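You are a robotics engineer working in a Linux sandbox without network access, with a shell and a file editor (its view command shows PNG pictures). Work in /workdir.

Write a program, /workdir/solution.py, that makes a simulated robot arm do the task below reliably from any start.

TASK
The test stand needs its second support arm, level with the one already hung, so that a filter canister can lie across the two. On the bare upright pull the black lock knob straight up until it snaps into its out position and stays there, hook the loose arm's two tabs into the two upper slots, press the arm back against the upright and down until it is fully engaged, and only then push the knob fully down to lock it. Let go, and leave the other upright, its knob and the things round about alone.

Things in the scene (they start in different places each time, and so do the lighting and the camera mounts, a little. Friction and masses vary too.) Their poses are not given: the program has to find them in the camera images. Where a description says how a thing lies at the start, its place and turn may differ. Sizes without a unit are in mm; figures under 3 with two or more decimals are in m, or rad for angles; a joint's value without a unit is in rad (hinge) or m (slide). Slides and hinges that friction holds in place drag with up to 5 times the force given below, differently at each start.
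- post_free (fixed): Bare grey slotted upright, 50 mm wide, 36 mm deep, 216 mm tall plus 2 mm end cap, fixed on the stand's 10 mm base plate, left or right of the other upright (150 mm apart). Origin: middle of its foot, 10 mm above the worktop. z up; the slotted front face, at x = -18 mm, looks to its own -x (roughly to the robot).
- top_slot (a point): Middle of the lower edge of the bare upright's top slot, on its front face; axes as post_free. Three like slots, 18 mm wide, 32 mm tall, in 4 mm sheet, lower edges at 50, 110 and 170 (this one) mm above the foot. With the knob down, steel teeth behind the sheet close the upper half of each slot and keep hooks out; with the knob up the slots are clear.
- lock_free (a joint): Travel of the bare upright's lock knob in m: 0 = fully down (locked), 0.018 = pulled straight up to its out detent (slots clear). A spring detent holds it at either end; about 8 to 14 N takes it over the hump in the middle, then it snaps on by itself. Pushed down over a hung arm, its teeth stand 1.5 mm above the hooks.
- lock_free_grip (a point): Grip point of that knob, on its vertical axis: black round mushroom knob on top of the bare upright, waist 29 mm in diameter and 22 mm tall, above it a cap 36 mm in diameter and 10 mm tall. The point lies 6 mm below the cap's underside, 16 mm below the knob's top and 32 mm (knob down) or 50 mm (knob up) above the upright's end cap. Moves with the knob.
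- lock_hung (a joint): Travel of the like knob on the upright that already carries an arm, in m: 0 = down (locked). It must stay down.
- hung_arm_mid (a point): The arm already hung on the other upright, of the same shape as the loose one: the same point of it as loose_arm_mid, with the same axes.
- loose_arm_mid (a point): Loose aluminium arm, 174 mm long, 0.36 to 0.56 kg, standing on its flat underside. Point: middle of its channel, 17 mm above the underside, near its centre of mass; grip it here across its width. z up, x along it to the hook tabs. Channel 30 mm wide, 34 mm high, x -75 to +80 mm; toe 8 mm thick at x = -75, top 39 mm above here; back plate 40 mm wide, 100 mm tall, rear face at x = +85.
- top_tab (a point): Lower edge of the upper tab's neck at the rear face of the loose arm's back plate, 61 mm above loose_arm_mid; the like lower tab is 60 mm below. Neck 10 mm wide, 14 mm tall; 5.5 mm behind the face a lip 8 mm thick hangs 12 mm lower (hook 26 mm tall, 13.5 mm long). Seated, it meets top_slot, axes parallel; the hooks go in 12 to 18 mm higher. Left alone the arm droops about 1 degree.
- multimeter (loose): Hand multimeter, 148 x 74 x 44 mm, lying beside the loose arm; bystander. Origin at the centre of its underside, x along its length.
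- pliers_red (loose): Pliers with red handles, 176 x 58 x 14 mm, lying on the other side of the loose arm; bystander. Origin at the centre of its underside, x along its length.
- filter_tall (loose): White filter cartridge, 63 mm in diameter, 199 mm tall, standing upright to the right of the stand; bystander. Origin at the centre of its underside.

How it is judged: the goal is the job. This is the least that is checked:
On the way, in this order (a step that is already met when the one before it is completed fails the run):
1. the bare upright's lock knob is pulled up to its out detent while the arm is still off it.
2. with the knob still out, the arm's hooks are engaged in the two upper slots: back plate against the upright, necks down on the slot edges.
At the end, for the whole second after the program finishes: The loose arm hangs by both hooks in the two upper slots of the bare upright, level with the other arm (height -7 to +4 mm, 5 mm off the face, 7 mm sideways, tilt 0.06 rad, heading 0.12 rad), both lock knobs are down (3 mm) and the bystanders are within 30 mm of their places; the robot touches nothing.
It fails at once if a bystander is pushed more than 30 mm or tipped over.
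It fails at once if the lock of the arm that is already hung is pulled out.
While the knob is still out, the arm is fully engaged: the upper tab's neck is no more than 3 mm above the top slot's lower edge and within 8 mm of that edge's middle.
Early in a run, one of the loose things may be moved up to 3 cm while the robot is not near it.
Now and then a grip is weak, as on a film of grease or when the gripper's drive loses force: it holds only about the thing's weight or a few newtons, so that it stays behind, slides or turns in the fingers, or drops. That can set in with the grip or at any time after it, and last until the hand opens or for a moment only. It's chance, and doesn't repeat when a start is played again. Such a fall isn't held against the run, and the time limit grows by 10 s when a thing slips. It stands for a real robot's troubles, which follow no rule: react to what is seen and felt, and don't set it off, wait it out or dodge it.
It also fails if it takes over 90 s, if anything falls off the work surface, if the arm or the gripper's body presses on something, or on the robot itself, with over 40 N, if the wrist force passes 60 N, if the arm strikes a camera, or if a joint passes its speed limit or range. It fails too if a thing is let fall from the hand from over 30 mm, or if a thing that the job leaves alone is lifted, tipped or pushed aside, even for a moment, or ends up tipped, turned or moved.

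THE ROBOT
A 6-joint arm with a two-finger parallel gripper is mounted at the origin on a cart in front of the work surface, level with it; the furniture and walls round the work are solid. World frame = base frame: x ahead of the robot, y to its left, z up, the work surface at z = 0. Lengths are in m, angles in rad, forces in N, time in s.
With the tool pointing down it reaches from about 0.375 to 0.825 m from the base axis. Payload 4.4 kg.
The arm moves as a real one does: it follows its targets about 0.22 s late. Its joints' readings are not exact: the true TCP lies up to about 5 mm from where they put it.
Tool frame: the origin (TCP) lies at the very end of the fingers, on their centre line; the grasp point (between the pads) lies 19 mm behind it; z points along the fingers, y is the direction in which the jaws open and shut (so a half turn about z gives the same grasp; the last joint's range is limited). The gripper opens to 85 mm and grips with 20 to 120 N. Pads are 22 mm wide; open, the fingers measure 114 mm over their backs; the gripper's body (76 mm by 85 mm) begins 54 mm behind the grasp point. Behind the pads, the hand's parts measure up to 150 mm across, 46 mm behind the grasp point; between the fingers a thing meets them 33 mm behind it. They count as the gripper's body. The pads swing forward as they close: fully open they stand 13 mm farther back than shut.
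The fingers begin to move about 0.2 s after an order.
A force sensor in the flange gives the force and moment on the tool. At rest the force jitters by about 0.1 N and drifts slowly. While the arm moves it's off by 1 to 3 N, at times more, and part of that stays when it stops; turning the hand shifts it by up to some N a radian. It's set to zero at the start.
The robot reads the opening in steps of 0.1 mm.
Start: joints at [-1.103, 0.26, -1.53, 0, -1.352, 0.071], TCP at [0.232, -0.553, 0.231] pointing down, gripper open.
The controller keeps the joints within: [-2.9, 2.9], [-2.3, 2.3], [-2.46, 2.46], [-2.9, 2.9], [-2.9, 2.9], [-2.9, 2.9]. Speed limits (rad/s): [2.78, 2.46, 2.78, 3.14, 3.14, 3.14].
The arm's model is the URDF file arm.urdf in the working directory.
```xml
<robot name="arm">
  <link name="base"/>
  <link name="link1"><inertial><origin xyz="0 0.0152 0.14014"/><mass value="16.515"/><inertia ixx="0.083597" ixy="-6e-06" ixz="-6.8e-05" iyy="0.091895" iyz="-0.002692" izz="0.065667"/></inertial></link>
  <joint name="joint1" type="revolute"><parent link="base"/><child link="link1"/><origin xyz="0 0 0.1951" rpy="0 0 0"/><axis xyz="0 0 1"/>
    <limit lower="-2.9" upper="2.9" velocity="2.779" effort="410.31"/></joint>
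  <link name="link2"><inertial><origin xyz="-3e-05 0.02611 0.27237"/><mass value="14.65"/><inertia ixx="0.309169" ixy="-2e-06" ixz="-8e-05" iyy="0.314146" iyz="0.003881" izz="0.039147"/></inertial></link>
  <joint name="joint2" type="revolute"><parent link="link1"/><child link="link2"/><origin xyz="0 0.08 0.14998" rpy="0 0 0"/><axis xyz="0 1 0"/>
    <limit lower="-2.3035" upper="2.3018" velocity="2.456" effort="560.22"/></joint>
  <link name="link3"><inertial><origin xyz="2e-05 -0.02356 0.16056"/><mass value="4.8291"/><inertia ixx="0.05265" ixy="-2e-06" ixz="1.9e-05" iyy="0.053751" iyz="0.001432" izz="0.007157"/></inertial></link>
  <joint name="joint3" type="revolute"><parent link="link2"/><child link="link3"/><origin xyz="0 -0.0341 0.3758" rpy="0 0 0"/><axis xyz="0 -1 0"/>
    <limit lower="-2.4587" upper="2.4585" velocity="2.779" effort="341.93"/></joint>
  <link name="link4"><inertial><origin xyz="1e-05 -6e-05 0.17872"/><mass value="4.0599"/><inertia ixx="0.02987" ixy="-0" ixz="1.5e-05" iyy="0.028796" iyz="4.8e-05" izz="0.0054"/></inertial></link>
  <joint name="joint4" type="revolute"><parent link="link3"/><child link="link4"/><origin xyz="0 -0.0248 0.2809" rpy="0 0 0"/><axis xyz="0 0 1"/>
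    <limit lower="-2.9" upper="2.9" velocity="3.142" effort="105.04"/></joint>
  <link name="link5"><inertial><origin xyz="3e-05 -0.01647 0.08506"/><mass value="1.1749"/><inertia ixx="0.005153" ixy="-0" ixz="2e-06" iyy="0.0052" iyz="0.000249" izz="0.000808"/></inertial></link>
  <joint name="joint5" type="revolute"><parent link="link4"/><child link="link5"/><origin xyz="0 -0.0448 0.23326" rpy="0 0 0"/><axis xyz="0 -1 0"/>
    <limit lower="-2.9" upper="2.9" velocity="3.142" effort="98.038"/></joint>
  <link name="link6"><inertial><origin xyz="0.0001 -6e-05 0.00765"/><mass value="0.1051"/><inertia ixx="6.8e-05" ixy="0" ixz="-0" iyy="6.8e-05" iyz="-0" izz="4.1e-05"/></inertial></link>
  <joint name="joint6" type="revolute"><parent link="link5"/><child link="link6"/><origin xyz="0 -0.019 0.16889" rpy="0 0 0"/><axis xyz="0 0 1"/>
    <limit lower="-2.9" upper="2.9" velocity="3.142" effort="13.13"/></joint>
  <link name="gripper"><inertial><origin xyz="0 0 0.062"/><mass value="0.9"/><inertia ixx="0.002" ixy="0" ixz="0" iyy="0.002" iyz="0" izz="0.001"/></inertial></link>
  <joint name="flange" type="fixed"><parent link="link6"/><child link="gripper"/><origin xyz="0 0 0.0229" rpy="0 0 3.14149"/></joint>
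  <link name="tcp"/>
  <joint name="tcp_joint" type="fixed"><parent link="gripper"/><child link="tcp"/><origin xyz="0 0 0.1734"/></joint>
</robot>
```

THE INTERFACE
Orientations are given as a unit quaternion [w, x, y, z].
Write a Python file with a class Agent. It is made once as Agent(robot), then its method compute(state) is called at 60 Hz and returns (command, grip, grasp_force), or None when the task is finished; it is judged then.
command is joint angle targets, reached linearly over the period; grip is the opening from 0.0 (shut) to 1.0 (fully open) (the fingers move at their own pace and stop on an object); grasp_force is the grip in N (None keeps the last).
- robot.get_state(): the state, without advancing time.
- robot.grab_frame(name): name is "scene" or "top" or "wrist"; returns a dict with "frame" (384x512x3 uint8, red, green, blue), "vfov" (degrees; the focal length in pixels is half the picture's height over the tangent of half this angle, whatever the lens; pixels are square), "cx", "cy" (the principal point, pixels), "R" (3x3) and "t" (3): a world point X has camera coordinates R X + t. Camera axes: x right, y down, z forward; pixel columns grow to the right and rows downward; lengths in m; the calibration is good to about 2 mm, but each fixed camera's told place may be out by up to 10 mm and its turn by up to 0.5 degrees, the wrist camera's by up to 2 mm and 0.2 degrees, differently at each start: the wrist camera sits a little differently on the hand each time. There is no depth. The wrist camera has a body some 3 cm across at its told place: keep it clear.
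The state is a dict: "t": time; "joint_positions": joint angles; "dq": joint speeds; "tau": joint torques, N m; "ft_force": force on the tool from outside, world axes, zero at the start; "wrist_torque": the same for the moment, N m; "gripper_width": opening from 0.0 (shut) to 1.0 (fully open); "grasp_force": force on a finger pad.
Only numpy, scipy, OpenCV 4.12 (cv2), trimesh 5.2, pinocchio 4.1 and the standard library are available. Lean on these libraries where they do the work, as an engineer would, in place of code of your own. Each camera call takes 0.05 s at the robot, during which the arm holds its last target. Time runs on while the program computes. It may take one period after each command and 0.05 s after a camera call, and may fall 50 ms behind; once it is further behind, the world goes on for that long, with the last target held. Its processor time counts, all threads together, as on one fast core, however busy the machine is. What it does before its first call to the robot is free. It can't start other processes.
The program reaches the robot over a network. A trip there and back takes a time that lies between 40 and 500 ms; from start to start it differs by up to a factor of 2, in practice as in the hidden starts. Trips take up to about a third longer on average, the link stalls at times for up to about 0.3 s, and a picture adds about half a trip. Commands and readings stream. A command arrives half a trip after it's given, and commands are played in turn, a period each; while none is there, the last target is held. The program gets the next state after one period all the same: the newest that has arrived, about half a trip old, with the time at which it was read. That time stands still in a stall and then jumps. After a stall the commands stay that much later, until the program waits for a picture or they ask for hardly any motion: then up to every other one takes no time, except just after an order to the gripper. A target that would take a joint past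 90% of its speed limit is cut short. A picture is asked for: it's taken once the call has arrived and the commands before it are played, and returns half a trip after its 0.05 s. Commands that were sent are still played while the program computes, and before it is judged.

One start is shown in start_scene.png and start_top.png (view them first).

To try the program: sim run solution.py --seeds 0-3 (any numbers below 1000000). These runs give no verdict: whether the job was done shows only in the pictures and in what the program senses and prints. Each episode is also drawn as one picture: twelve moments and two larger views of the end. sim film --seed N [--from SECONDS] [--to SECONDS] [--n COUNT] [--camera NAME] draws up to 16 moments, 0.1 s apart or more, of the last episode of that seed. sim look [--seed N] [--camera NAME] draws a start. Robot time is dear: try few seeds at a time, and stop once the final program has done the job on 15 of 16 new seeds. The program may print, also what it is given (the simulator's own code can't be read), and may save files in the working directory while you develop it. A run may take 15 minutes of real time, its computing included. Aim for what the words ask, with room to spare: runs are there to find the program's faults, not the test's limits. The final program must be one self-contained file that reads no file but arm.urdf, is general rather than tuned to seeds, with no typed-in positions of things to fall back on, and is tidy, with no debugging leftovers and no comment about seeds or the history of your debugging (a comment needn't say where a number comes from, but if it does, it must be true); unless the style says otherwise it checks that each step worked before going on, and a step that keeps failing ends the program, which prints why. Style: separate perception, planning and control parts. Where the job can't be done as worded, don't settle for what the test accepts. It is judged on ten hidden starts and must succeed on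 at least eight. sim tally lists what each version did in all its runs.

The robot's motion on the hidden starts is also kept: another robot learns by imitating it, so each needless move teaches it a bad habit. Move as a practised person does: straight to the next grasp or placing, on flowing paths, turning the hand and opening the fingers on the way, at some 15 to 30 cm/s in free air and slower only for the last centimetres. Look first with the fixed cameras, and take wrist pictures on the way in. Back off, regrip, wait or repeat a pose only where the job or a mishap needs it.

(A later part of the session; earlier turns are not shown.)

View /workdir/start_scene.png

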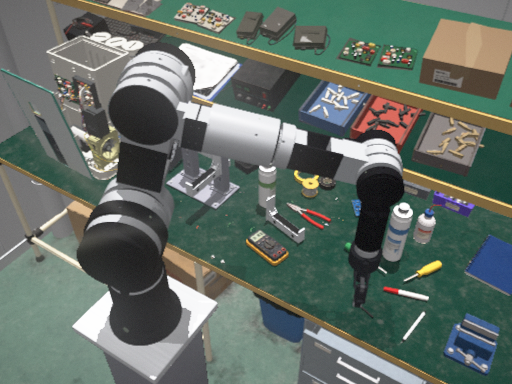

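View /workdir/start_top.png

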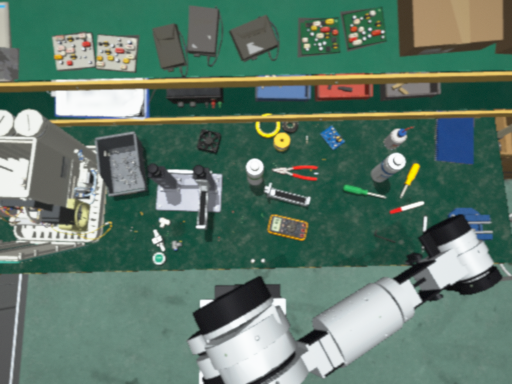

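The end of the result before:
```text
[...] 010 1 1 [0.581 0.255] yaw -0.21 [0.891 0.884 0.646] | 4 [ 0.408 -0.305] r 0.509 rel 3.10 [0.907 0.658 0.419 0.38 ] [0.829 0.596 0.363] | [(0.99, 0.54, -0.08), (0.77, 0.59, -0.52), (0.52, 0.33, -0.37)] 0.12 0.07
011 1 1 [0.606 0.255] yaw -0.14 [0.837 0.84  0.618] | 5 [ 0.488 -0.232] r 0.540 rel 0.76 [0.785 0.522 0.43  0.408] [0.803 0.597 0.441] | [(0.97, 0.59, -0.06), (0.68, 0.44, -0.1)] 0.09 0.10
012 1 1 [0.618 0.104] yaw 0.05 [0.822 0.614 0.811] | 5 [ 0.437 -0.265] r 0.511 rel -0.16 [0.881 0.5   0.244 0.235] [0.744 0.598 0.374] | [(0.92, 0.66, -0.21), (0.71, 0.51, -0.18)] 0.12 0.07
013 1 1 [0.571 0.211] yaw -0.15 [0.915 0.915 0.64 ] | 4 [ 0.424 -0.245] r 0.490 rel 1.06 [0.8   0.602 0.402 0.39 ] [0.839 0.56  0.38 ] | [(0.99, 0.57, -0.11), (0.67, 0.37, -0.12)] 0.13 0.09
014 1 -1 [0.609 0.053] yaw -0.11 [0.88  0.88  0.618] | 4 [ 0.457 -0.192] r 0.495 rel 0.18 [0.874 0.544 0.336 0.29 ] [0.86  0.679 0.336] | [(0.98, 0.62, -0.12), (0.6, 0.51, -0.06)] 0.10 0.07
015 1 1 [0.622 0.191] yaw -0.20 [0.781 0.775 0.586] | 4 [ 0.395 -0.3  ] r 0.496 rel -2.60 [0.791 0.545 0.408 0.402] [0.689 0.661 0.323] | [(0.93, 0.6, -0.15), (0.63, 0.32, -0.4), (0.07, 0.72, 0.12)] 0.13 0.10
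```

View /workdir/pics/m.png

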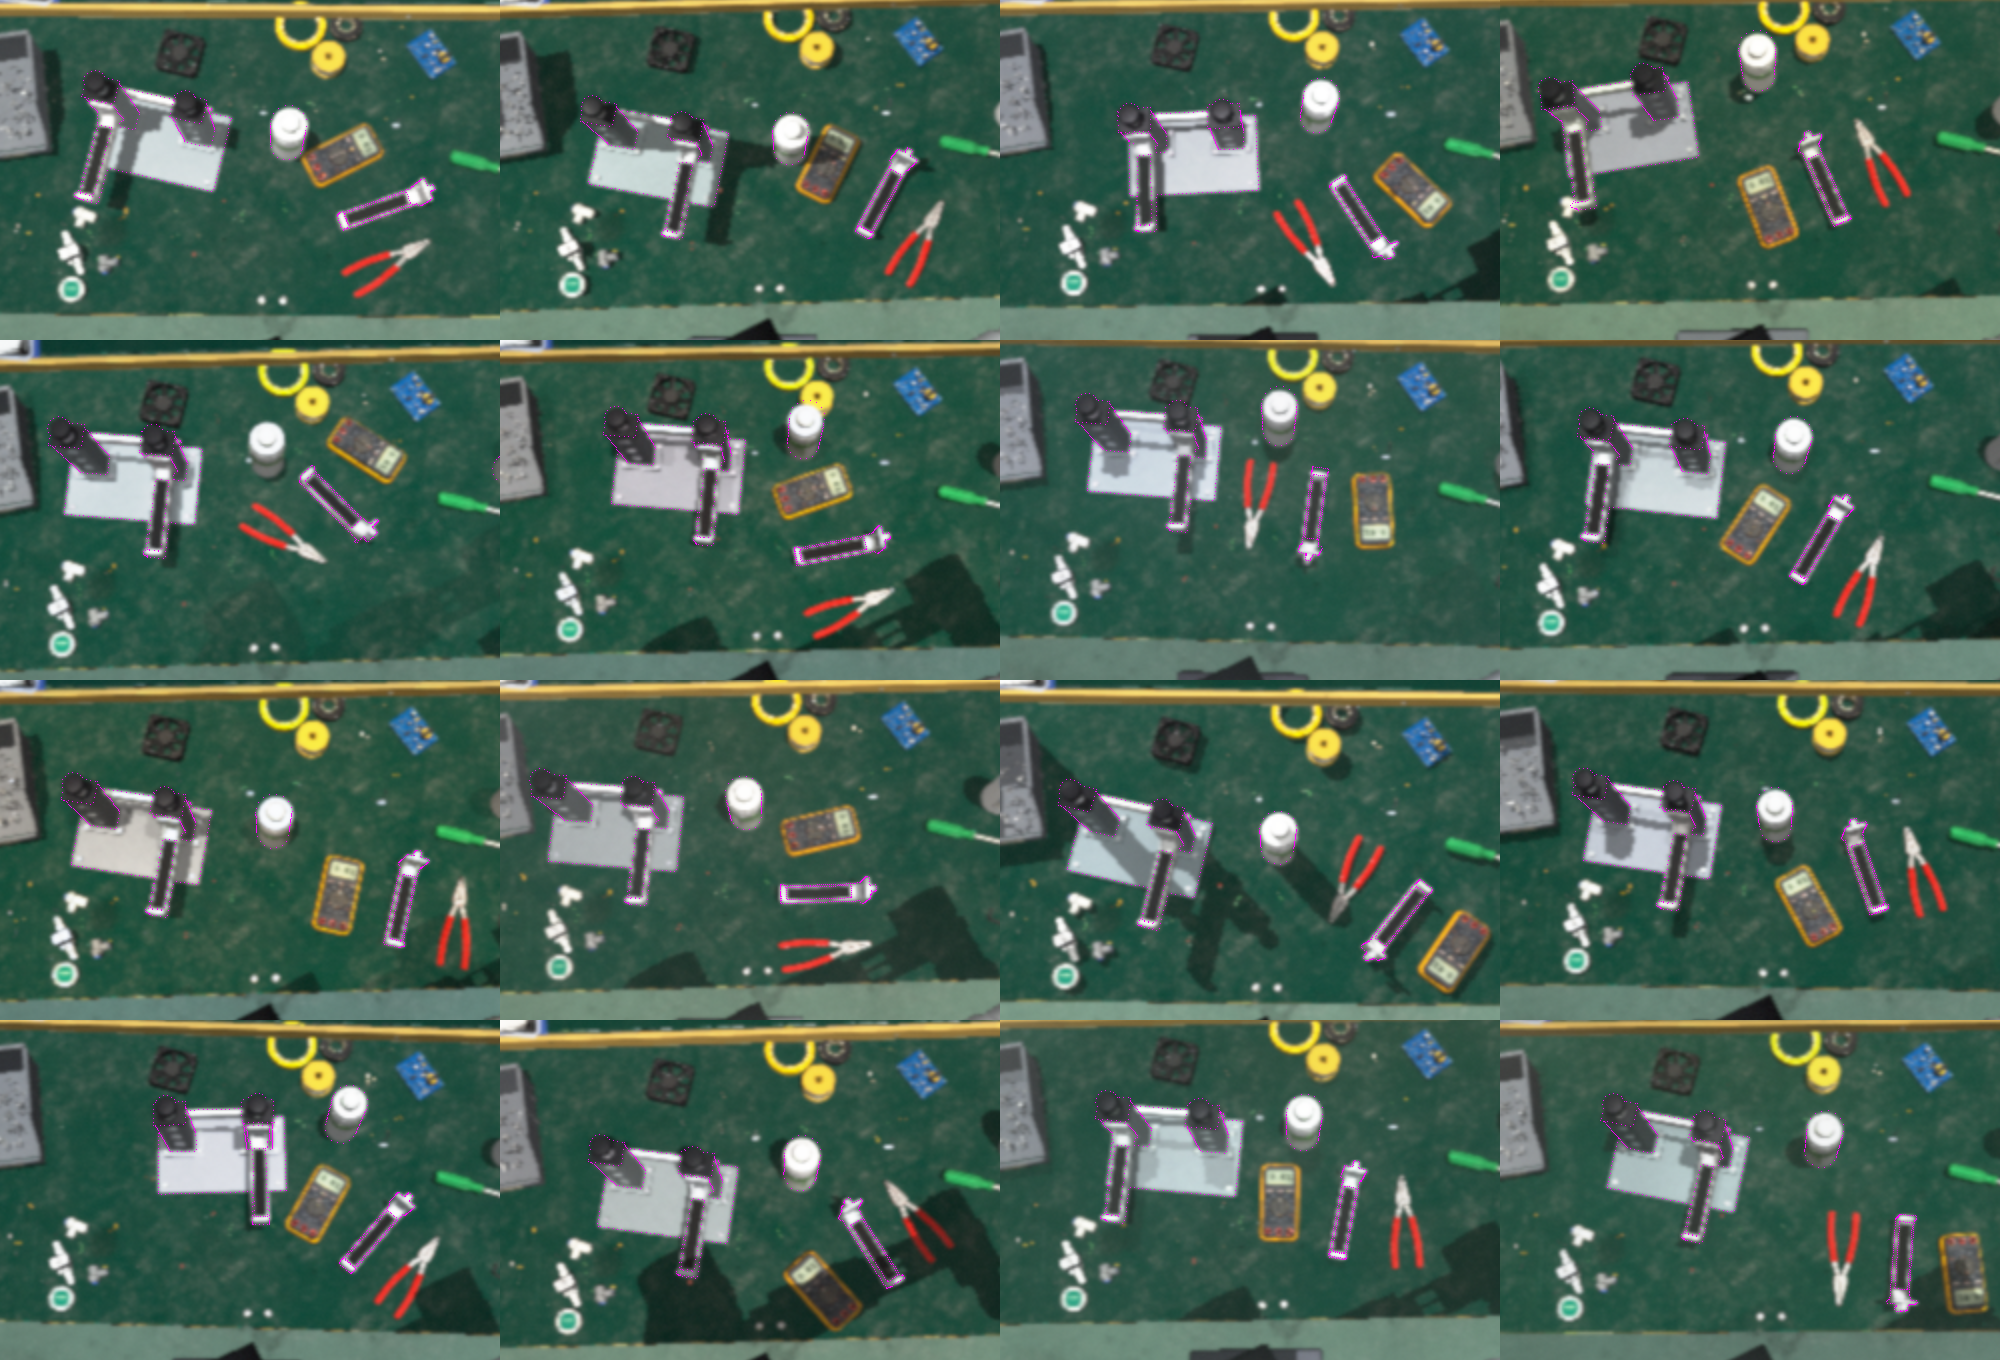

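```bash
cd /workdir; cat > dev/p2.py <<'E'


def hand_mask(opening):
    """Pixel polygons that the gripper covers in the wrist picture."""
    left, right = 233 - 950 * opening, 233 + 950 * opening
    return [[(0, 300), (left - 110, 275), (left - 45, 234), (left + 1, 234), (left + 1, 384), (0, 384)],
            [(512, 300), (right + 120, 275), (right + 50, 234), (right - 1, 234), (right - 1, 384), (512, 384)],
            [(0, 325), (512, 325), (512, 384), (0, 384)]]


class Perception:
    """Keeps the estimates of the stand, the loose arm and the tall bystanders."""

    ON_TABLE = np.array([0.02, 0.02, 1e-4, 1e-4, 1e-4, 0.2])
    NEAR_TABLE = np.array([0.02, 0.02, 0.004, 0.003, 0.003, 0.1])
    GOOD = 0.6

    def __init__(self):
        self.stand_models = {(side, travel): Model(stand_solids(side, travel), 7 * MM)
                             for side in (1, -1) for travel in (0, KNOB_TRAVEL)}
        self.arm_model = Model(arm_solids(), 3 * MM)
        self.filter_model = Model(filter_solids(), 10 * MM)
        self.stand = self.side = self.arm = None
        self.stand_seen_across = np.zeros(3)
        self.filters = []

    def find_stand(self, view):
        shifts = twists(x=(0.048, 0.008), y=(0.048, 0.008), yaw=(0.14, 0.07))
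        matches = [(*scan(self.stand_models[side, 0], view, placed(*centre[:2], 0, yaw) * placed(0.02), shifts, 1.5), side)
                   for centre, _ in grey_blobs(view, 0.07, (0.015, 0.08), 0.05)
                   for side in (1, -1) for yaw in (-0.35, 0, 0.35)]
        matches.sort(key=lambda match: -match[0])
        fits = [(refine(self.stand_models[side, 0], view, pose, self.ON_TABLE, (3, 2, 2)), side)
                for _, pose, side in matches[:3]]
        fit, side = max(fits, key=lambda pair: pair[0].quality, default=(None, None))
        if fit is None or fit.quality < self.GOOD:
            return False
        self.stand, self.side = fit.pose, side
        return True

    def find_arm(self, view):
        shifts = twists(x=(0.03, 0.005), y=(0.02, 0.004), yaw=(0.18, 0.06))
        blobs = list(grey_blobs(view, 0.015, (0.002, 0.02), 0.03))
        for turns in (2, 16):
            guesses = [placed(*centre[:2], ARM_MID_HEIGHT, axis + 2 * np.pi * k / turns) * placed(-0.012)
                       for centre, axis in blobs for k in range(turns)]
            matches = sorted((scan(self.arm_model, view, guess, shifts, 1.0) for guess in guesses), key=lambda m: -m[0])
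            fits = [(score, refine(self.arm_model, view, pose, self.ON_TABLE, (2, 2))) for score, pose in matches[:3]]
            score, fit = max(fits, key=lambda pair: pair[0] + pair[1].quality, default=(0, None))
            if score > 0.55 and fit.quality > self.GOOD:
                self.arm = fit.pose
                return True
        return False

    def find_filters(self, view):
        shifts = twists(x=(0.03, 0.005), y=(0.03, 0.005))
        matches = [scan(self.filter_model, view, placed(*centre[:2]), shifts, 1.0)
                   for centre, _ in grey_blobs(view, 0.045, (0.002, 0.012), 0.15)]
        found = [pose.translation[:2] for score, pose in matches if score > 0.82]
        self.filters = found + [old for old in self.filters if all(np.linalg.norm(old - new) > 0.05 for new in found)]

    def track_stand(self, view, travel):
        model = self.stand_models[self.side, travel]
        shifts = twists(x=(0.024, 0.004), y=(0.024, 0.004), yaw=(0.03, 0.03))
        _, pose = scan(model, view, self.stand, shifts, 2.5)
        fit = refine(model, view, pose, self.NEAR_TABLE, (8, 5, 3, 2))
        if fit.quality < self.GOOD or fit.count < 80:
            return False
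        self.stand, self.stand_seen_across = fit.pose, view.from_world.rotation[0]
        return True

    def track_arm(self, view):
        """Refine the standing arm's pose in a wrist picture, trying it end for end if need be."""
        shifts = twists(x=(0.04, 0.004), y=(0.039, 0.003), yaw=(0.12, 0.04))
        for guess in (self.arm, self.arm * placed(0.015, yaw=np.pi)):
            _, pose = scan(self.arm_model, view, guess, shifts, 2.0)
            fit = refine(self.arm_model, view, pose, self.NEAR_TABLE, (6, 4, 2, 2))
            if fit.quality > 0.7 and fit.count > 100:
                self.arm = fit.pose
                return True
        return False

    def arm_near(self, view, expected):
        """The arm's pose if it is at or near the expected one (slid or turned in the fingers), else None."""
        spread = np.array([0.004, 0.002, 0.003, 0.004, 0.015, 0.02])
        fit = refine(self.arm_model, view, expected, spread, (6, 4, 2, 2))
        if fit.quality < 0.75:
            shifts = twists(x=(0.012, 0.003), z=(0.016, 0.004), pitch=(0.15, 0.05))
            _, pose = scan(self.arm_model, view, expected, shifts, 2.0)
            fit = max(fit, refine(self.arm_model, view, pose, spread * (3, 1, 3, 1, 4, 1), (6, 4, 2, 2)),
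                      key=lambda f: f.quality)
        return fit.pose if fit.quality > self.GOOD and fit.count > 30 else None


# ---------------------------------------------------------------------------------------------
# Planning. A hand pose is [x, y, z, yaw, tilt] of the grasp point: yaw is the direction of the
# camera's side of the hand, tilt swings the fingers that way from straight down.
# ---------------------------------------------------------------------------------------------

TIP = 19 * MM
FULL_OPENING = 85 * MM
KNOB_TILT = 0.3
UP = np.array([0, 0, 1.0, 0, 0])

HAND_SPHERES = np.array([(0, 25, 6, 18), (0, -25, 6, 18), (0, 48, -46, 27), (0, -48, -46, 27), (0, 0, -90, 48),
                         (0, 0, -140, 48), (0, 0, -200, 55), (79, 12, -123, 22)]) * MM
ARM_SPHERES = np.array([(x, 0, 0, 23) for x in (-62, -30, 0, 30, 62)]
                       + [(-70, 0, 28, 18), (84, 0, 0, 22), (84, 0, 35, 22), (84, 0, 66, 22)]) * MM


def hand_rotations(poses):
    cy, sy, ct, st = np.cos(poses[..., 3]), np.sin(poses[..., 3]), np.cos(poses[..., 4]), np.sin(poses[..., 4])
    return np.stack([np.stack(row, -1) for row in ((cy * ct, sy, cy * st), (sy * ct, -cy, sy * st), (st, 0 * st, -ct))], -2)


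def hand_frame(pose):
    return pin.SE3(hand_rotations(pose), pose[:3].copy())


def hand_pose(frame, pivot=np.zeros(3)):
    """The hand pose nearest to a frame that keeps `pivot` (a point in the hand) in its place."""
    x, y, z = frame.rotation.T
    bearing = np.arctan2(frame.translation[1], frame.translation[0]) + 0.09
    pose = np.array([0, 0, 0, bearing + wrap(np.arctan2(y[0], -y[1]) - bearing), np.arctan2(x[2], -z[2])])
    pose[:3] = apply(frame, pivot) - hand_rotations(pose) @ pivot
    return pose


def hand_at(point, yaw, tilt):
    return hand_pose(hand_frame(np.array([*point, yaw, tilt])))


def along(frame, x=0.0, y=0.0, z=0.0):
    """A shift along a frame's axes, to be added to a hand pose."""
    return np.append(frame.rotation @ np.array([x, y, z]), (0, 0))


class Kinematics:
    def __init__(self):
        self.model = pin.buildModelFromUrdf(os.path.join(os.path.dirname(os.path.abspath(__file__)), "arm.urdf"))
        self.data = self.model.createData()
        self.tcp = self.model.getFrameId("tcp")

    def forward(self, joints):
        pin.framesForwardKinematics(self.model, self.data, joints)
        return self.data.oMf[self.tcp] * placed(z=-TIP)

    def inverse(self, pose, joints, iterations=3):
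        goal = hand_frame(pose) * placed(z=TIP)
        for _ in range(iterations):
            pin.framesForwardKinematics(self.model, self.data, joints)
            error = pin.log6(self.data.oMf[self.tcp].actInv(goal)).vector
            jacobian = pin.computeFrameJacobian(self.model, self.data, joints, self.tcp)
            step = np.linalg.solve(jacobian.T @ jacobian + 1e-6 * np.eye(6), jacobian.T @ error)
            joints = joints + step / max(1, np.abs(step).max() / 0.4)
        return joints

    def reaches(self, pose, margin=0.03):
        bearing = np.arctan2(pose[1], pose[0]) + 0.09
        joints = self.inverse(pose, np.array([bearing, -0.1, -1.9, 0, -1.2, bearing - pose[3]]), 8)
        return (np.all(np.abs(joints) < self.model.upperPositionLimit - margin)
                and np.linalg.norm(self.forward(joints).translation - pose[:3]) < MM)


class Planner:
    """Chooses hand poses and the curves between them."""

    HOOKS = np.array([0.09, 0, 0.032])
    STANDOFF = 45 * MM

    def __init__(self, kinematics, world):
        self.kinematics, self.world = kinematics, world

    def knob_point(self, height):
        return apply(self.world.stand, np.array([0, self.world.side * POST_OFFSET, height]))

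    def knob_grasp(self):
        return hand_at(self.knob_point(KNOB_TOP - MM), heading(self.world.stand), KNOB_TILT)

    def knob_press(self, hand):
        """Shut fingertips on the lowered knob, the hand turned no more than its last joint needs."""
        top = self.knob_point(KNOB_TOP)
        bearing = np.arctan2(top[1], top[0]) + 0.09
        pose = np.array([*top, np.clip(hand[3], bearing - 2.7, bearing + 2.7), max(hand[4], 0)])
        rotation = hand_rotations(pose)
        pose[:3] -= rotation[:, 2] * TIP
        pose[2] += 11 * MM * np.sin(pose[4])
        return pose

    @staticmethod
    def holds():
        """The arm's two poses in the hand: camera over the hooks' end, leaning back from the upright, or over the toe."""
        return [hand_frame(np.array([0, 0, 9 * MM, 0, 0.26])).inverse(),
                hand_frame(np.array([0, 0, 6 * MM, np.pi, 0])).inverse()]

    def carrying(self, arm_pose, hold):
        """The hand pose that puts the held arm's hooks where they are in `arm_pose`."""
        return hand_pose(arm_pose * hold.inverse(), apply(hold, self.HOOKS))

    def hooking(self, hold, gap=0.0, lift=HOOK_LIFT):
        return self.carrying(self.world.stand * seat(self.world.side) * placed(-gap, 0, lift), hold)

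    def choose_hold(self, hand):
        """The hold that needs the least turning, and None; or, if no hold serves both for picking and for
        hooking, one for picking and the pose in which to set the arm down so that one does."""
        arm = self.world.arm
        for turn in (0, 0.15, -0.15, 0.3, -0.3, 0.45, -0.45, 0.8, -0.8):
            options = []
            for hold in self.holds():
                pick = self.carrying(arm * placed(yaw=turn), hold)
                ends = [self.hooking(hold, gap) for gap in (0, self.STANDOFF)]
                if all(self.kinematics.reaches(pose, 0.06 if turn else 0.04) for pose in [pick, *ends]):
                    options.append((abs(pick[3] - hand[3]) + abs(ends[0][3] - pick[3]), hold))
            if options and not turn:
                return min(options, key=lambda option: option[0])[1], None
            for hold in self.holds() if options else ():
                if all(self.kinematics.reaches(self.carrying(arm * placed(yaw=a), hold)) for a in (0, turn / 2, turn)):
                    return hold, arm * placed(yaw=turn)
        raise Failure("the loose arm lies where the hand cannot take it")

    def clearance(self, poses, hold, arm_pose):
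        """For each pose, the least distance from the hand and its load to the things round about."""
        spheres = HAND_SPHERES
        if hold is not None:
            spheres = np.vstack([spheres, np.c_[apply(hold, ARM_SPHERES[:, :3]), ARM_SPHERES[:, 3]]])
        points = poses[:, None, :3] + np.einsum("pij,sj->psi", hand_rotations(poses), spheres[:, :3])
        stand = self.world.stand
        blocks = [(stand * placed(y=side * POST_OFFSET), (-20, -27, 0), (20, 27, 294)) for side in (1, -1)]
        for frame in (stand * seat(-self.world.side), arm_pose):
            if frame is not None:
                blocks += [(frame, (-75, -15, -17), (-68, 15, 41)), (frame, (-75, -15, -17), (80, 15, 18)),
                           (frame, (70, -20, -17), (98, 20, 83))]
        gaps = []
        for frame, low, high in blocks:
            local = apply(frame.inverse(), points)
            gaps.append(np.linalg.norm(local - np.clip(local, np.multiply(low, MM), np.multiply(high, MM)), axis=2))
        for centre in self.world.filters:
            radial = np.linalg.norm(points[..., :2] - centre, axis=2)
            gaps.append(np.hypot(np.maximum(radial - 0.04, 0), np.maximum(points[..., 2] - 0.2, 0)))
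        return (np.min(gaps, 0) - spheres[:, 3]).min(1)

    def transfer(self, start, goal, arrive=np.zeros(5), hold=None, arm_pose=None, rise=0.03):
        """The shortest clear cubic curve that leaves `start` upwards and comes to `goal` from the side `arrive`."""
        s = np.linspace(0, 1, 41)[:, None]
        bernstein = np.hstack([(1 - s) ** 3, 3 * s * (1 - s) ** 2, 3 * s ** 2 * (1 - s), s ** 3])
        curves = []
        for first, last in itertools.product((0, 0.05, 0.1, 0.16, 0.23, 0.32), (0, 0.03, 0.06, 0.11, 0.17, 0.25)):
            curve = bernstein @ np.array([start, start + (rise + first) * UP, goal + arrive + last * UP, goal])
            run = np.r_[0, np.cumsum(np.linalg.norm(np.diff(curve[:, :3], axis=0), axis=1))]
            curve[:, 3:] = start[3:] + np.clip(run / (0.9 * run[-1]), 0, 1)[:, None] * (goal - start)[3:]
            curves.append((run, curve))
        curves.sort(key=lambda pair: pair[0][-1])
        best, least_lack = None, np.inf
        for run, curve in curves:
            gaps = self.clearance(curve, hold, arm_pose)
            wanted = np.minimum(0.03, np.minimum(gaps[0] - 0.002 + 0.15 * run, gaps[-1] - 0.002 + 0.15 * (run[-1] - run)))
            lack = (wanted - gaps).max()
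            if lack < least_lack - 0.003 and all(self.kinematics.reaches(pose, 0.01) for pose in curve[4:-1:8]):
                best, least_lack = curve, lack
            if least_lack <= 0.003:
                break
        if least_lack > 0.022:
            raise Failure("found no clear path for the hand")
        return best


# ---------------------------------------------------------------------------------------------
# Control. Methods that take time are generators of commands, one per period.
# ---------------------------------------------------------------------------------------------

FREE_SPEED = 0.27
TURN_RATE = 1.4


class Dropped(Exception):
    """The fingers have shut on nothing while they should hold the arm."""


class Controller:
    """Plays a queue of hand poses through a smoothing window, and watches force and grip."""

    WINDOW = np.hanning(22)[1:-1] / np.hanning(22).sum()

    def __init__(self, robot, kinematics):
        self.robot, self.kinematics = robot, kinematics
        self.state = robot.get_state()
        self.joints = np.array(self.state["joint_positions"], float)
        self.queue = deque()
        self.recent = deque(maxlen=len(self.WINDOW))
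        self.forces = deque(maxlen=8)
        self.opening, self.grip_force, self.holding = FULL_OPENING, 40.0, False
        self.halt(self.hand())

    def sense(self, state):
        self.state = state
        self.forces.append(np.array(state["ft_force"], float))

    def frame(self):
        return self.kinematics.forward(np.array(self.state["joint_positions"], float))

    def hand(self):
        return hand_pose(self.frame())

    def width(self):
        return self.state["gripper_width"] * FULL_OPENING

    def goal(self):
        return (self.queue or self.recent)[-1].copy()

    def picture(self, name):
        """A view, and the hand's frame when it was taken."""
        shot = self.robot.grab_frame(name)
        self.sense(self.robot.get_state())
        return View(shot, hand_mask(self.width()) if name == "wrist" else ())

    def halt(self, pose):
        self.queue.clear()
        self.recent.extend([pose] * len(self.WINDOW))

    def add(self, poses, speed):
        """Queue a straight move to a pose, or a curve through several."""
        poses = np.vstack([self.goal(), poses])
        steps = np.diff(poses, axis=0)
        durations = np.maximum(np.linalg.norm(steps[:, :3], axis=1) / speed, np.abs(steps[:, 3:]).max(1) / TURN_RATE)
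        times = np.r_[0, np.cumsum(durations + 1e-9)]
        ticks = np.linspace(0, times[-1], max(1, round(times[-1] / PERIOD)) + 1)[1:]
        self.queue.extend(np.stack([np.interp(ticks, times, axis) for axis in poses.T], 1))

    def steer(self, goal):
        """Bend the queued motion so that it ends at a corrected goal."""
        change = goal - self.goal()
        ticks = 1 + int(max(np.linalg.norm(change[:3]) / 0.1, np.abs(change[3:]).max() / 0.7) / PERIOD)
        poses = list(self.queue) + [self.goal()] * max(0, ticks - len(self.queue))
        self.queue = deque(pose + change * min(1, (k + 1) / ticks) for k, pose in enumerate(poses))

    def tick(self):
        self.recent.append(self.queue.popleft() if self.queue else self.recent[-1])
        self.joints = self.kinematics.inverse(self.WINDOW @ np.array(self.recent), self.joints)
        yield self.joints, self.opening / FULL_OPENING, self.grip_force
        if self.holding and self.width() < 22 * MM:
            self.holding = False
            raise Dropped

    def until(self, condition, timeout=np.inf):
        """Go on until the condition holds (True) or the queue has been empty for `timeout` (False)."""
        idle = 0
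        while not condition():
            if idle > timeout:
                return False
            read_at = self.state["t"]
            yield from self.tick()
            if not self.queue and self.state["t"] > read_at:
                idle += PERIOD
        return True

    def play(self):
        yield from self.until(lambda: not self.queue)

    def approach(self, distance):
        """Go on until the hand itself is within a distance of the queue's end."""
        goal = self.goal()
        yield from self.until(lambda: np.linalg.norm(self.hand()[:3] - goal[:3]) < distance, 1.5)

    def feel(self, direction, limit, after=None):
        """Play the queue until something resists the motion by `limit` newtons, and stop there.

        The force is zeroed until the hand passes the pose `after`. Returns the hand's pose at contact, or None.
        """
        direction, goal = direction[:3], self.goal()
        zero = np.mean(self.forces, 0)

        def resisted():
            nonlocal zero
            if after is not None and (after - self.hand())[:3] @ direction > 0:
                zero += 0.15 * (self.forces[-1] - zero)
            return (zero - self.forces[-1]) @ direction > limit

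        yield from self.until(lambda: resisted() or (goal - self.hand())[:3] @ direction < 0.3 * MM, 0.8)
        if not resisted():
            return None
        target = self.WINDOW @ np.array(self.recent)
        target[:3] -= direction * ((target - self.hand())[:3] @ direction)
        self.halt(target)
        return self.hand()

    def grip(self, force):
        """Shut the fingers; return the width at which they stop."""
        self.opening, self.grip_force = 0.0, force
        start, widths = self.width(), deque(maxlen=5)

        def stopped():
            if not widths or self.state["t"] > widths[-1][0]:
                widths.append((self.state["t"], self.width()))
            return len(widths) == 5 and self.width() < start - 3 * MM and widths[0][1] - self.width() < 0.3 * MM

        yield from self.until(stopped, 2.0)
        return self.width()

    def release(self, opening):
        self.holding, self.opening = False, opening
        yield from self.until(lambda: self.width() > opening - 8 * MM, 2.0)


# ---------------------------------------------------------------------------------------------
# The job
# ---------------------------------------------------------------------------------------------

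class Job:
    OPENING = 54 * MM

    def __init__(self, robot):
        kinematics = Kinematics()
        self.world = Perception()
        self.plan = Planner(kinematics, self.world)
        self.control = Controller(robot, kinematics)

    def run(self):
        self.survey()
        yield from self.pull_knob()
        yield from self.hang_arm()
        yield from self.press_knob()
        print("Done: the arm is hung and locked.")

    def survey(self):
        for _ in range(3):
            view = self.control.picture("top")
            if self.world.find_stand(view) and self.world.find_arm(view):
                self.world.find_filters(view)
                return
        raise Failure("the top camera does not show the stand and the loose arm")

    def pull_knob(self):
        control, plan, world = self.control, self.plan, self.world
        above = 42 * MM * UP
        control.add(plan.transfer(control.goal(), plan.knob_grasp() + above, along(world.stand, -0.14, 0, 0.02)), FREE_SPEED)
        for distance in (0.13, 0.07, 0.01):
            yield from control.approach(distance)
            if world.track_stand(control.picture("wrist"), 0):
                break
        else:
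            raise Failure("the wrist camera does not show the stand")
        control.steer(plan.knob_grasp() + above)
        control.opening = self.OPENING + 4 * MM
        for _ in range(4):
            grasp = plan.knob_grasp()
            control.add(grasp, 0.1)
            yield from control.approach(6 * MM)
            width = yield from control.grip(45)
            stop = None
            if abs(width - 36 * MM) < 8 * MM:
                control.add(grasp + (KNOB_TRAVEL - 3 * MM) * UP, 0.04)
                control.add(grasp + (KNOB_TRAVEL + 6 * MM) * UP, 0.015)
                stop = yield from control.feel(UP, 20)
            yield from control.release(self.OPENING)
            if stop is not None:
                return
            print("The knob did not come up against its stop; gripping it again.")
        raise Failure("the lock knob does not come up")

    def hang_arm(self):
        control, plan, world = self.control, self.plan, self.world
        view = control.picture("top")
        world.find_arm(view)
        world.find_filters(view)
        control.add(control.goal() + 30 * MM * UP, 0.15)
        hold, _ = plan.choose_hold(control.goal())
        hold = yield from self.pick(hold)
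        hold = yield from self.carry(hold)
        yield from self.hook(hold)
        yield from control.release(self.OPENING)

    def pick(self, hold):
        control, plan, world = self.control, self.plan, self.world
        above = 55 * MM * UP
        control.add(plan.transfer(control.goal(), plan.carrying(world.arm, hold) + above, 0.08 * UP, arm_pose=world.arm), FREE_SPEED)
        for distance in (0.1, 0.04, 0.005):
            yield from control.approach(distance)
            if world.track_arm(control.picture("wrist")):
                break
        else:
            raise Failure("the wrist camera does not show the loose arm")
        grasp = plan.carrying(world.arm, hold)
        control.steer(grasp + above)
        control.add(grasp + 15 * MM * UP, 0.15)
        control.add(grasp, 0.07)
        yield from control.approach(3 * MM)
        width = yield from control.grip(80)
        control.holding = True
        return hold

    def carry(self, hold):
        control, plan, world = self.control, self.plan, self.world
        control.add(control.goal() + 45 * MM * UP, 0.15)
        control.add(plan.transfer(control.goal(), plan.hooking(hold, plan.STANDOFF), along(world.stand, -0.03), hold), FREE_SPEED)
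        yield from control.approach(0.025)
        view = control.picture("wrist")
        hand = view.from_world.inverse() * CAMERA.inverse()
        seen = world.arm_near(view, hand * hold)
        print('INHAND', hold.actInv(hand.actInv(seen)).translation*1000, pin.rpy.matrixToRpy(hold.actInv(hand.actInv(seen)).rotation))
        return hand.actInv(seen)

    def hook(self, hold):
        control, plan, world = self.control, self.plan, self.world
        inward = along(world.stand, 1)
        control.steer(plan.hooking(hold, plan.STANDOFF))
        control.add(plan.hooking(hold, HOOK_LENGTH + 4 * MM), 0.07)
        control.add(plan.hooking(hold, -5 * MM), 0.018)
        touch = yield from control.feel(inward, 6, plan.hooking(hold, HOOK_LENGTH + 4 * MM))
        print('TOUCH', None if touch is None else (touch - plan.hooking(hold)) @ inward * 1000)
        control.add(control.goal() - (HOOK_LIFT - 5 * MM) * UP, 0.035)
        control.add(control.goal() - 10 * MM * UP, 0.015)
        down = yield from control.feel(-UP, 10)
        print('DOWN', None if down is None else (down - plan.hooking(hold, 0, 0))[2] * 1000)

    def press_knob(self):
        control, plan, world = self.control, self.plan, self.world
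        start = control.goal()
        press = plan.knob_press(start)
        control.add(start + 40 * MM * UP, 0.15)
        arm = world.stand * seat(world.side)
        control.add(plan.transfer(control.goal(), press + (KNOB_TRAVEL + 15 * MM) * UP, 0.03 * UP, arm_pose=arm), FREE_SPEED)
        yield from control.until(lambda: control.hand()[2] > start[2] + 0.04, 1)
        view = control.picture("wrist")
        seen = world.arm_near(view, arm)
        print('SEATED', None if seen is None else (arm.actInv(seen).translation*1000, pin.rpy.matrixToRpy(arm.actInv(seen).rotation)))
        control.opening = 0.0
        control.add(press + (KNOB_TRAVEL + 3 * MM) * UP, 0.08)
        control.add(press + 3 * MM * UP, 0.04)
        control.add(press - 6 * MM * UP, 0.015)
        stop = yield from control.feel(-UP, 20, press + (KNOB_TRAVEL + 5 * MM) * UP)
        print('PRESS', None if stop is None else (stop - press)[2] * 1000)
        control.add(control.goal() + 50 * MM * UP, 0.15)
        yield from control.approach(5 * MM)


CAMERA = pin.SE3(np.array([[0.0007, -0.9505, -0.3108], [1, 0.0006, 0.0003], [-0.0001, -0.3108, 0.9505]]), np.array([0.0788, 0.0116, -0.1231]))


class Agent:
    def __init__(self, robot):
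        self.job = Job(robot)
        self.commands = self.job.run()

    def compute(self, state):
        self.job.control.sense(state)
        try:
            return next(self.commands, None)
        except Failure as failure:
            print(f"Stopped: {failure}.")
            return None
E
cat dev/p1.py dev/p2.py > solution.py
cat > dev/rec.py <<'E'
"""Development harness: runs solution.py and records states, commands, pictures and fits."""
import sys,pickle,os,time,hashlib,importlib.util
import numpy as np
np.set_printoptions(precision=3,suppress=True,linewidth=200)
spec=importlib.util.spec_from_file_location('solution','/workdir/solution.py');S=importlib.util.module_from_spec(spec);spec.loader.exec_module(S)
class Tap:
    def __init__(s,r): s.r=r;s.f=None;s.pend=[]
    def put(s,*x):
        if s.f: pickle.dump(x,s.f);s.f.flush()
        else: s.pend.append(x)
    def get_state(s): return s.r.get_state()
    def grab_frame(s,n):
        f=s.r.grab_frame(n)
        if s.f is None:
            tag=hashlib.md5(np.round(f['t'],5).tobytes()).hexdigest()[:5];print('log',tag)
            s.f=open(f'/workdir/data/run_{tag}.pkl','wb')
            for x in s.pend: s.put(*x)
        s.put('pic',n,f,s.r.get_state());return f
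_ref=S.refine
class Agent:
    def __init__(s,r):
        s.tap=Tap(r)
        def refine(model,view,*a,**k):
            f=_ref(model,view,*a,**k);s.tap.put('fit',f.pose.homogeneous,f.quality,f.count,model.outline(view,f.pose).pixels);return f
        S.refine=refine
        s.a=S.Agent(s.tap)
    def compute(s,st):
        t=time.process_time();c=s.a.compute(st);g=s.a.commands;names=[]
        while g is not None and getattr(g,'gi_code',None): names.append(g.gi_code.co_name);g=g.gi_yieldfrom
        s.tap.put('tick',st,c,'/'.join(names[1:-1]),time.process_time()-t);return c
E
cat > dev/show.py <<'E'
import sys,pickle;sys.path.insert(0,'/workdir')
from solution import *
np.set_printoptions(precision=3,suppress=True,linewidth=220)
def load(tag):
    f=open(f'/workdir/data/run_{tag}.pkl','rb');L=[]
    while 1:
        try:L.append(pickle.load(f))
        except Exception:return L
if __name__=='__main__':
    L=load(sys.argv[1]);K=Kinematics();ims=[];last=None;k=0
    t0,t1,step=(float(sys.argv[2]),float(sys.argv[3]),int(sys.argv[4])) if len(sys.argv)>2 else (0,0,1)
    for e in L:
        if e[0]=='pic':
            print('  PIC',len(ims),e[1],e[3]['t']);ims.append(cv2.resize(e[2]['frame'],None,fx=1.5,fy=1.5));best=-1;raw=ims[-1].copy()
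        elif e[0]=='fit':
            P=pin.SE3(e[1]);print('     fit',P.translation,pin.rpy.matrixToRpy(P.rotation),round(e[2],2),e[3])
            if e[2]>best:
                best=e[2];ims[-1]=raw.copy()
                for q in e[4]:cv2.circle(ims[-1],(int(q[0]*1.5+.75),int(q[1]*1.5+.75)),1,(255,0,255),-1)
        elif e[2] is not None:
            st=e[1];k+=1
            if e[3]!=last or (t0<=st['t']<=t1 and k%step==0) or e[4]>.03:
                h=hand_pose(K.forward(st['joint_positions']));c=hand_pose(K.forward(e[2][0]))
                print('%.2f'%st['t'],e[3],h,((c-h)[:3]*1000).round(1),'F',st['ft_force'].round(1),'M',st['wrist_torque'].round(2),'w %.1f g %.0f'%(st['gripper_width']*85,st['grasp_force']),'cpu %.0f'%(e[4]*1000))
            last=e[3]
    ims=ims[:15];ims+=[0*ims[0]]*(-len(ims)%3)
    cv2.imwrite('/workdir/pics/m.png',np.vstack([np.hstack(ims[i:i+3]) for i in range(0,len(ims),3)])[...,::-1])
E
sim run dev/rec.py --seeds 0
```

```text
seed 0: ran (19.92 s, 0.58 s of it while the program computed)
  peaks (forces smoothed over 0.04 s; joint_speed as a share of its limit): {'wrist_N': 44.49, 'joint_speed': 0.25}
  printed:
    log 56d72
    INHAND [ 0.8   -0.486 -0.17 ] [0.003 0.002 0.004]
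    TOUCH -5.96182286924768
    DOWN 8.90606117487644
    SEATED None
    PRESS None
    Done: the arm is hung and locked.
seed 0 drawn, picture: /workdir/pics/film_18_0.png
1 run
```

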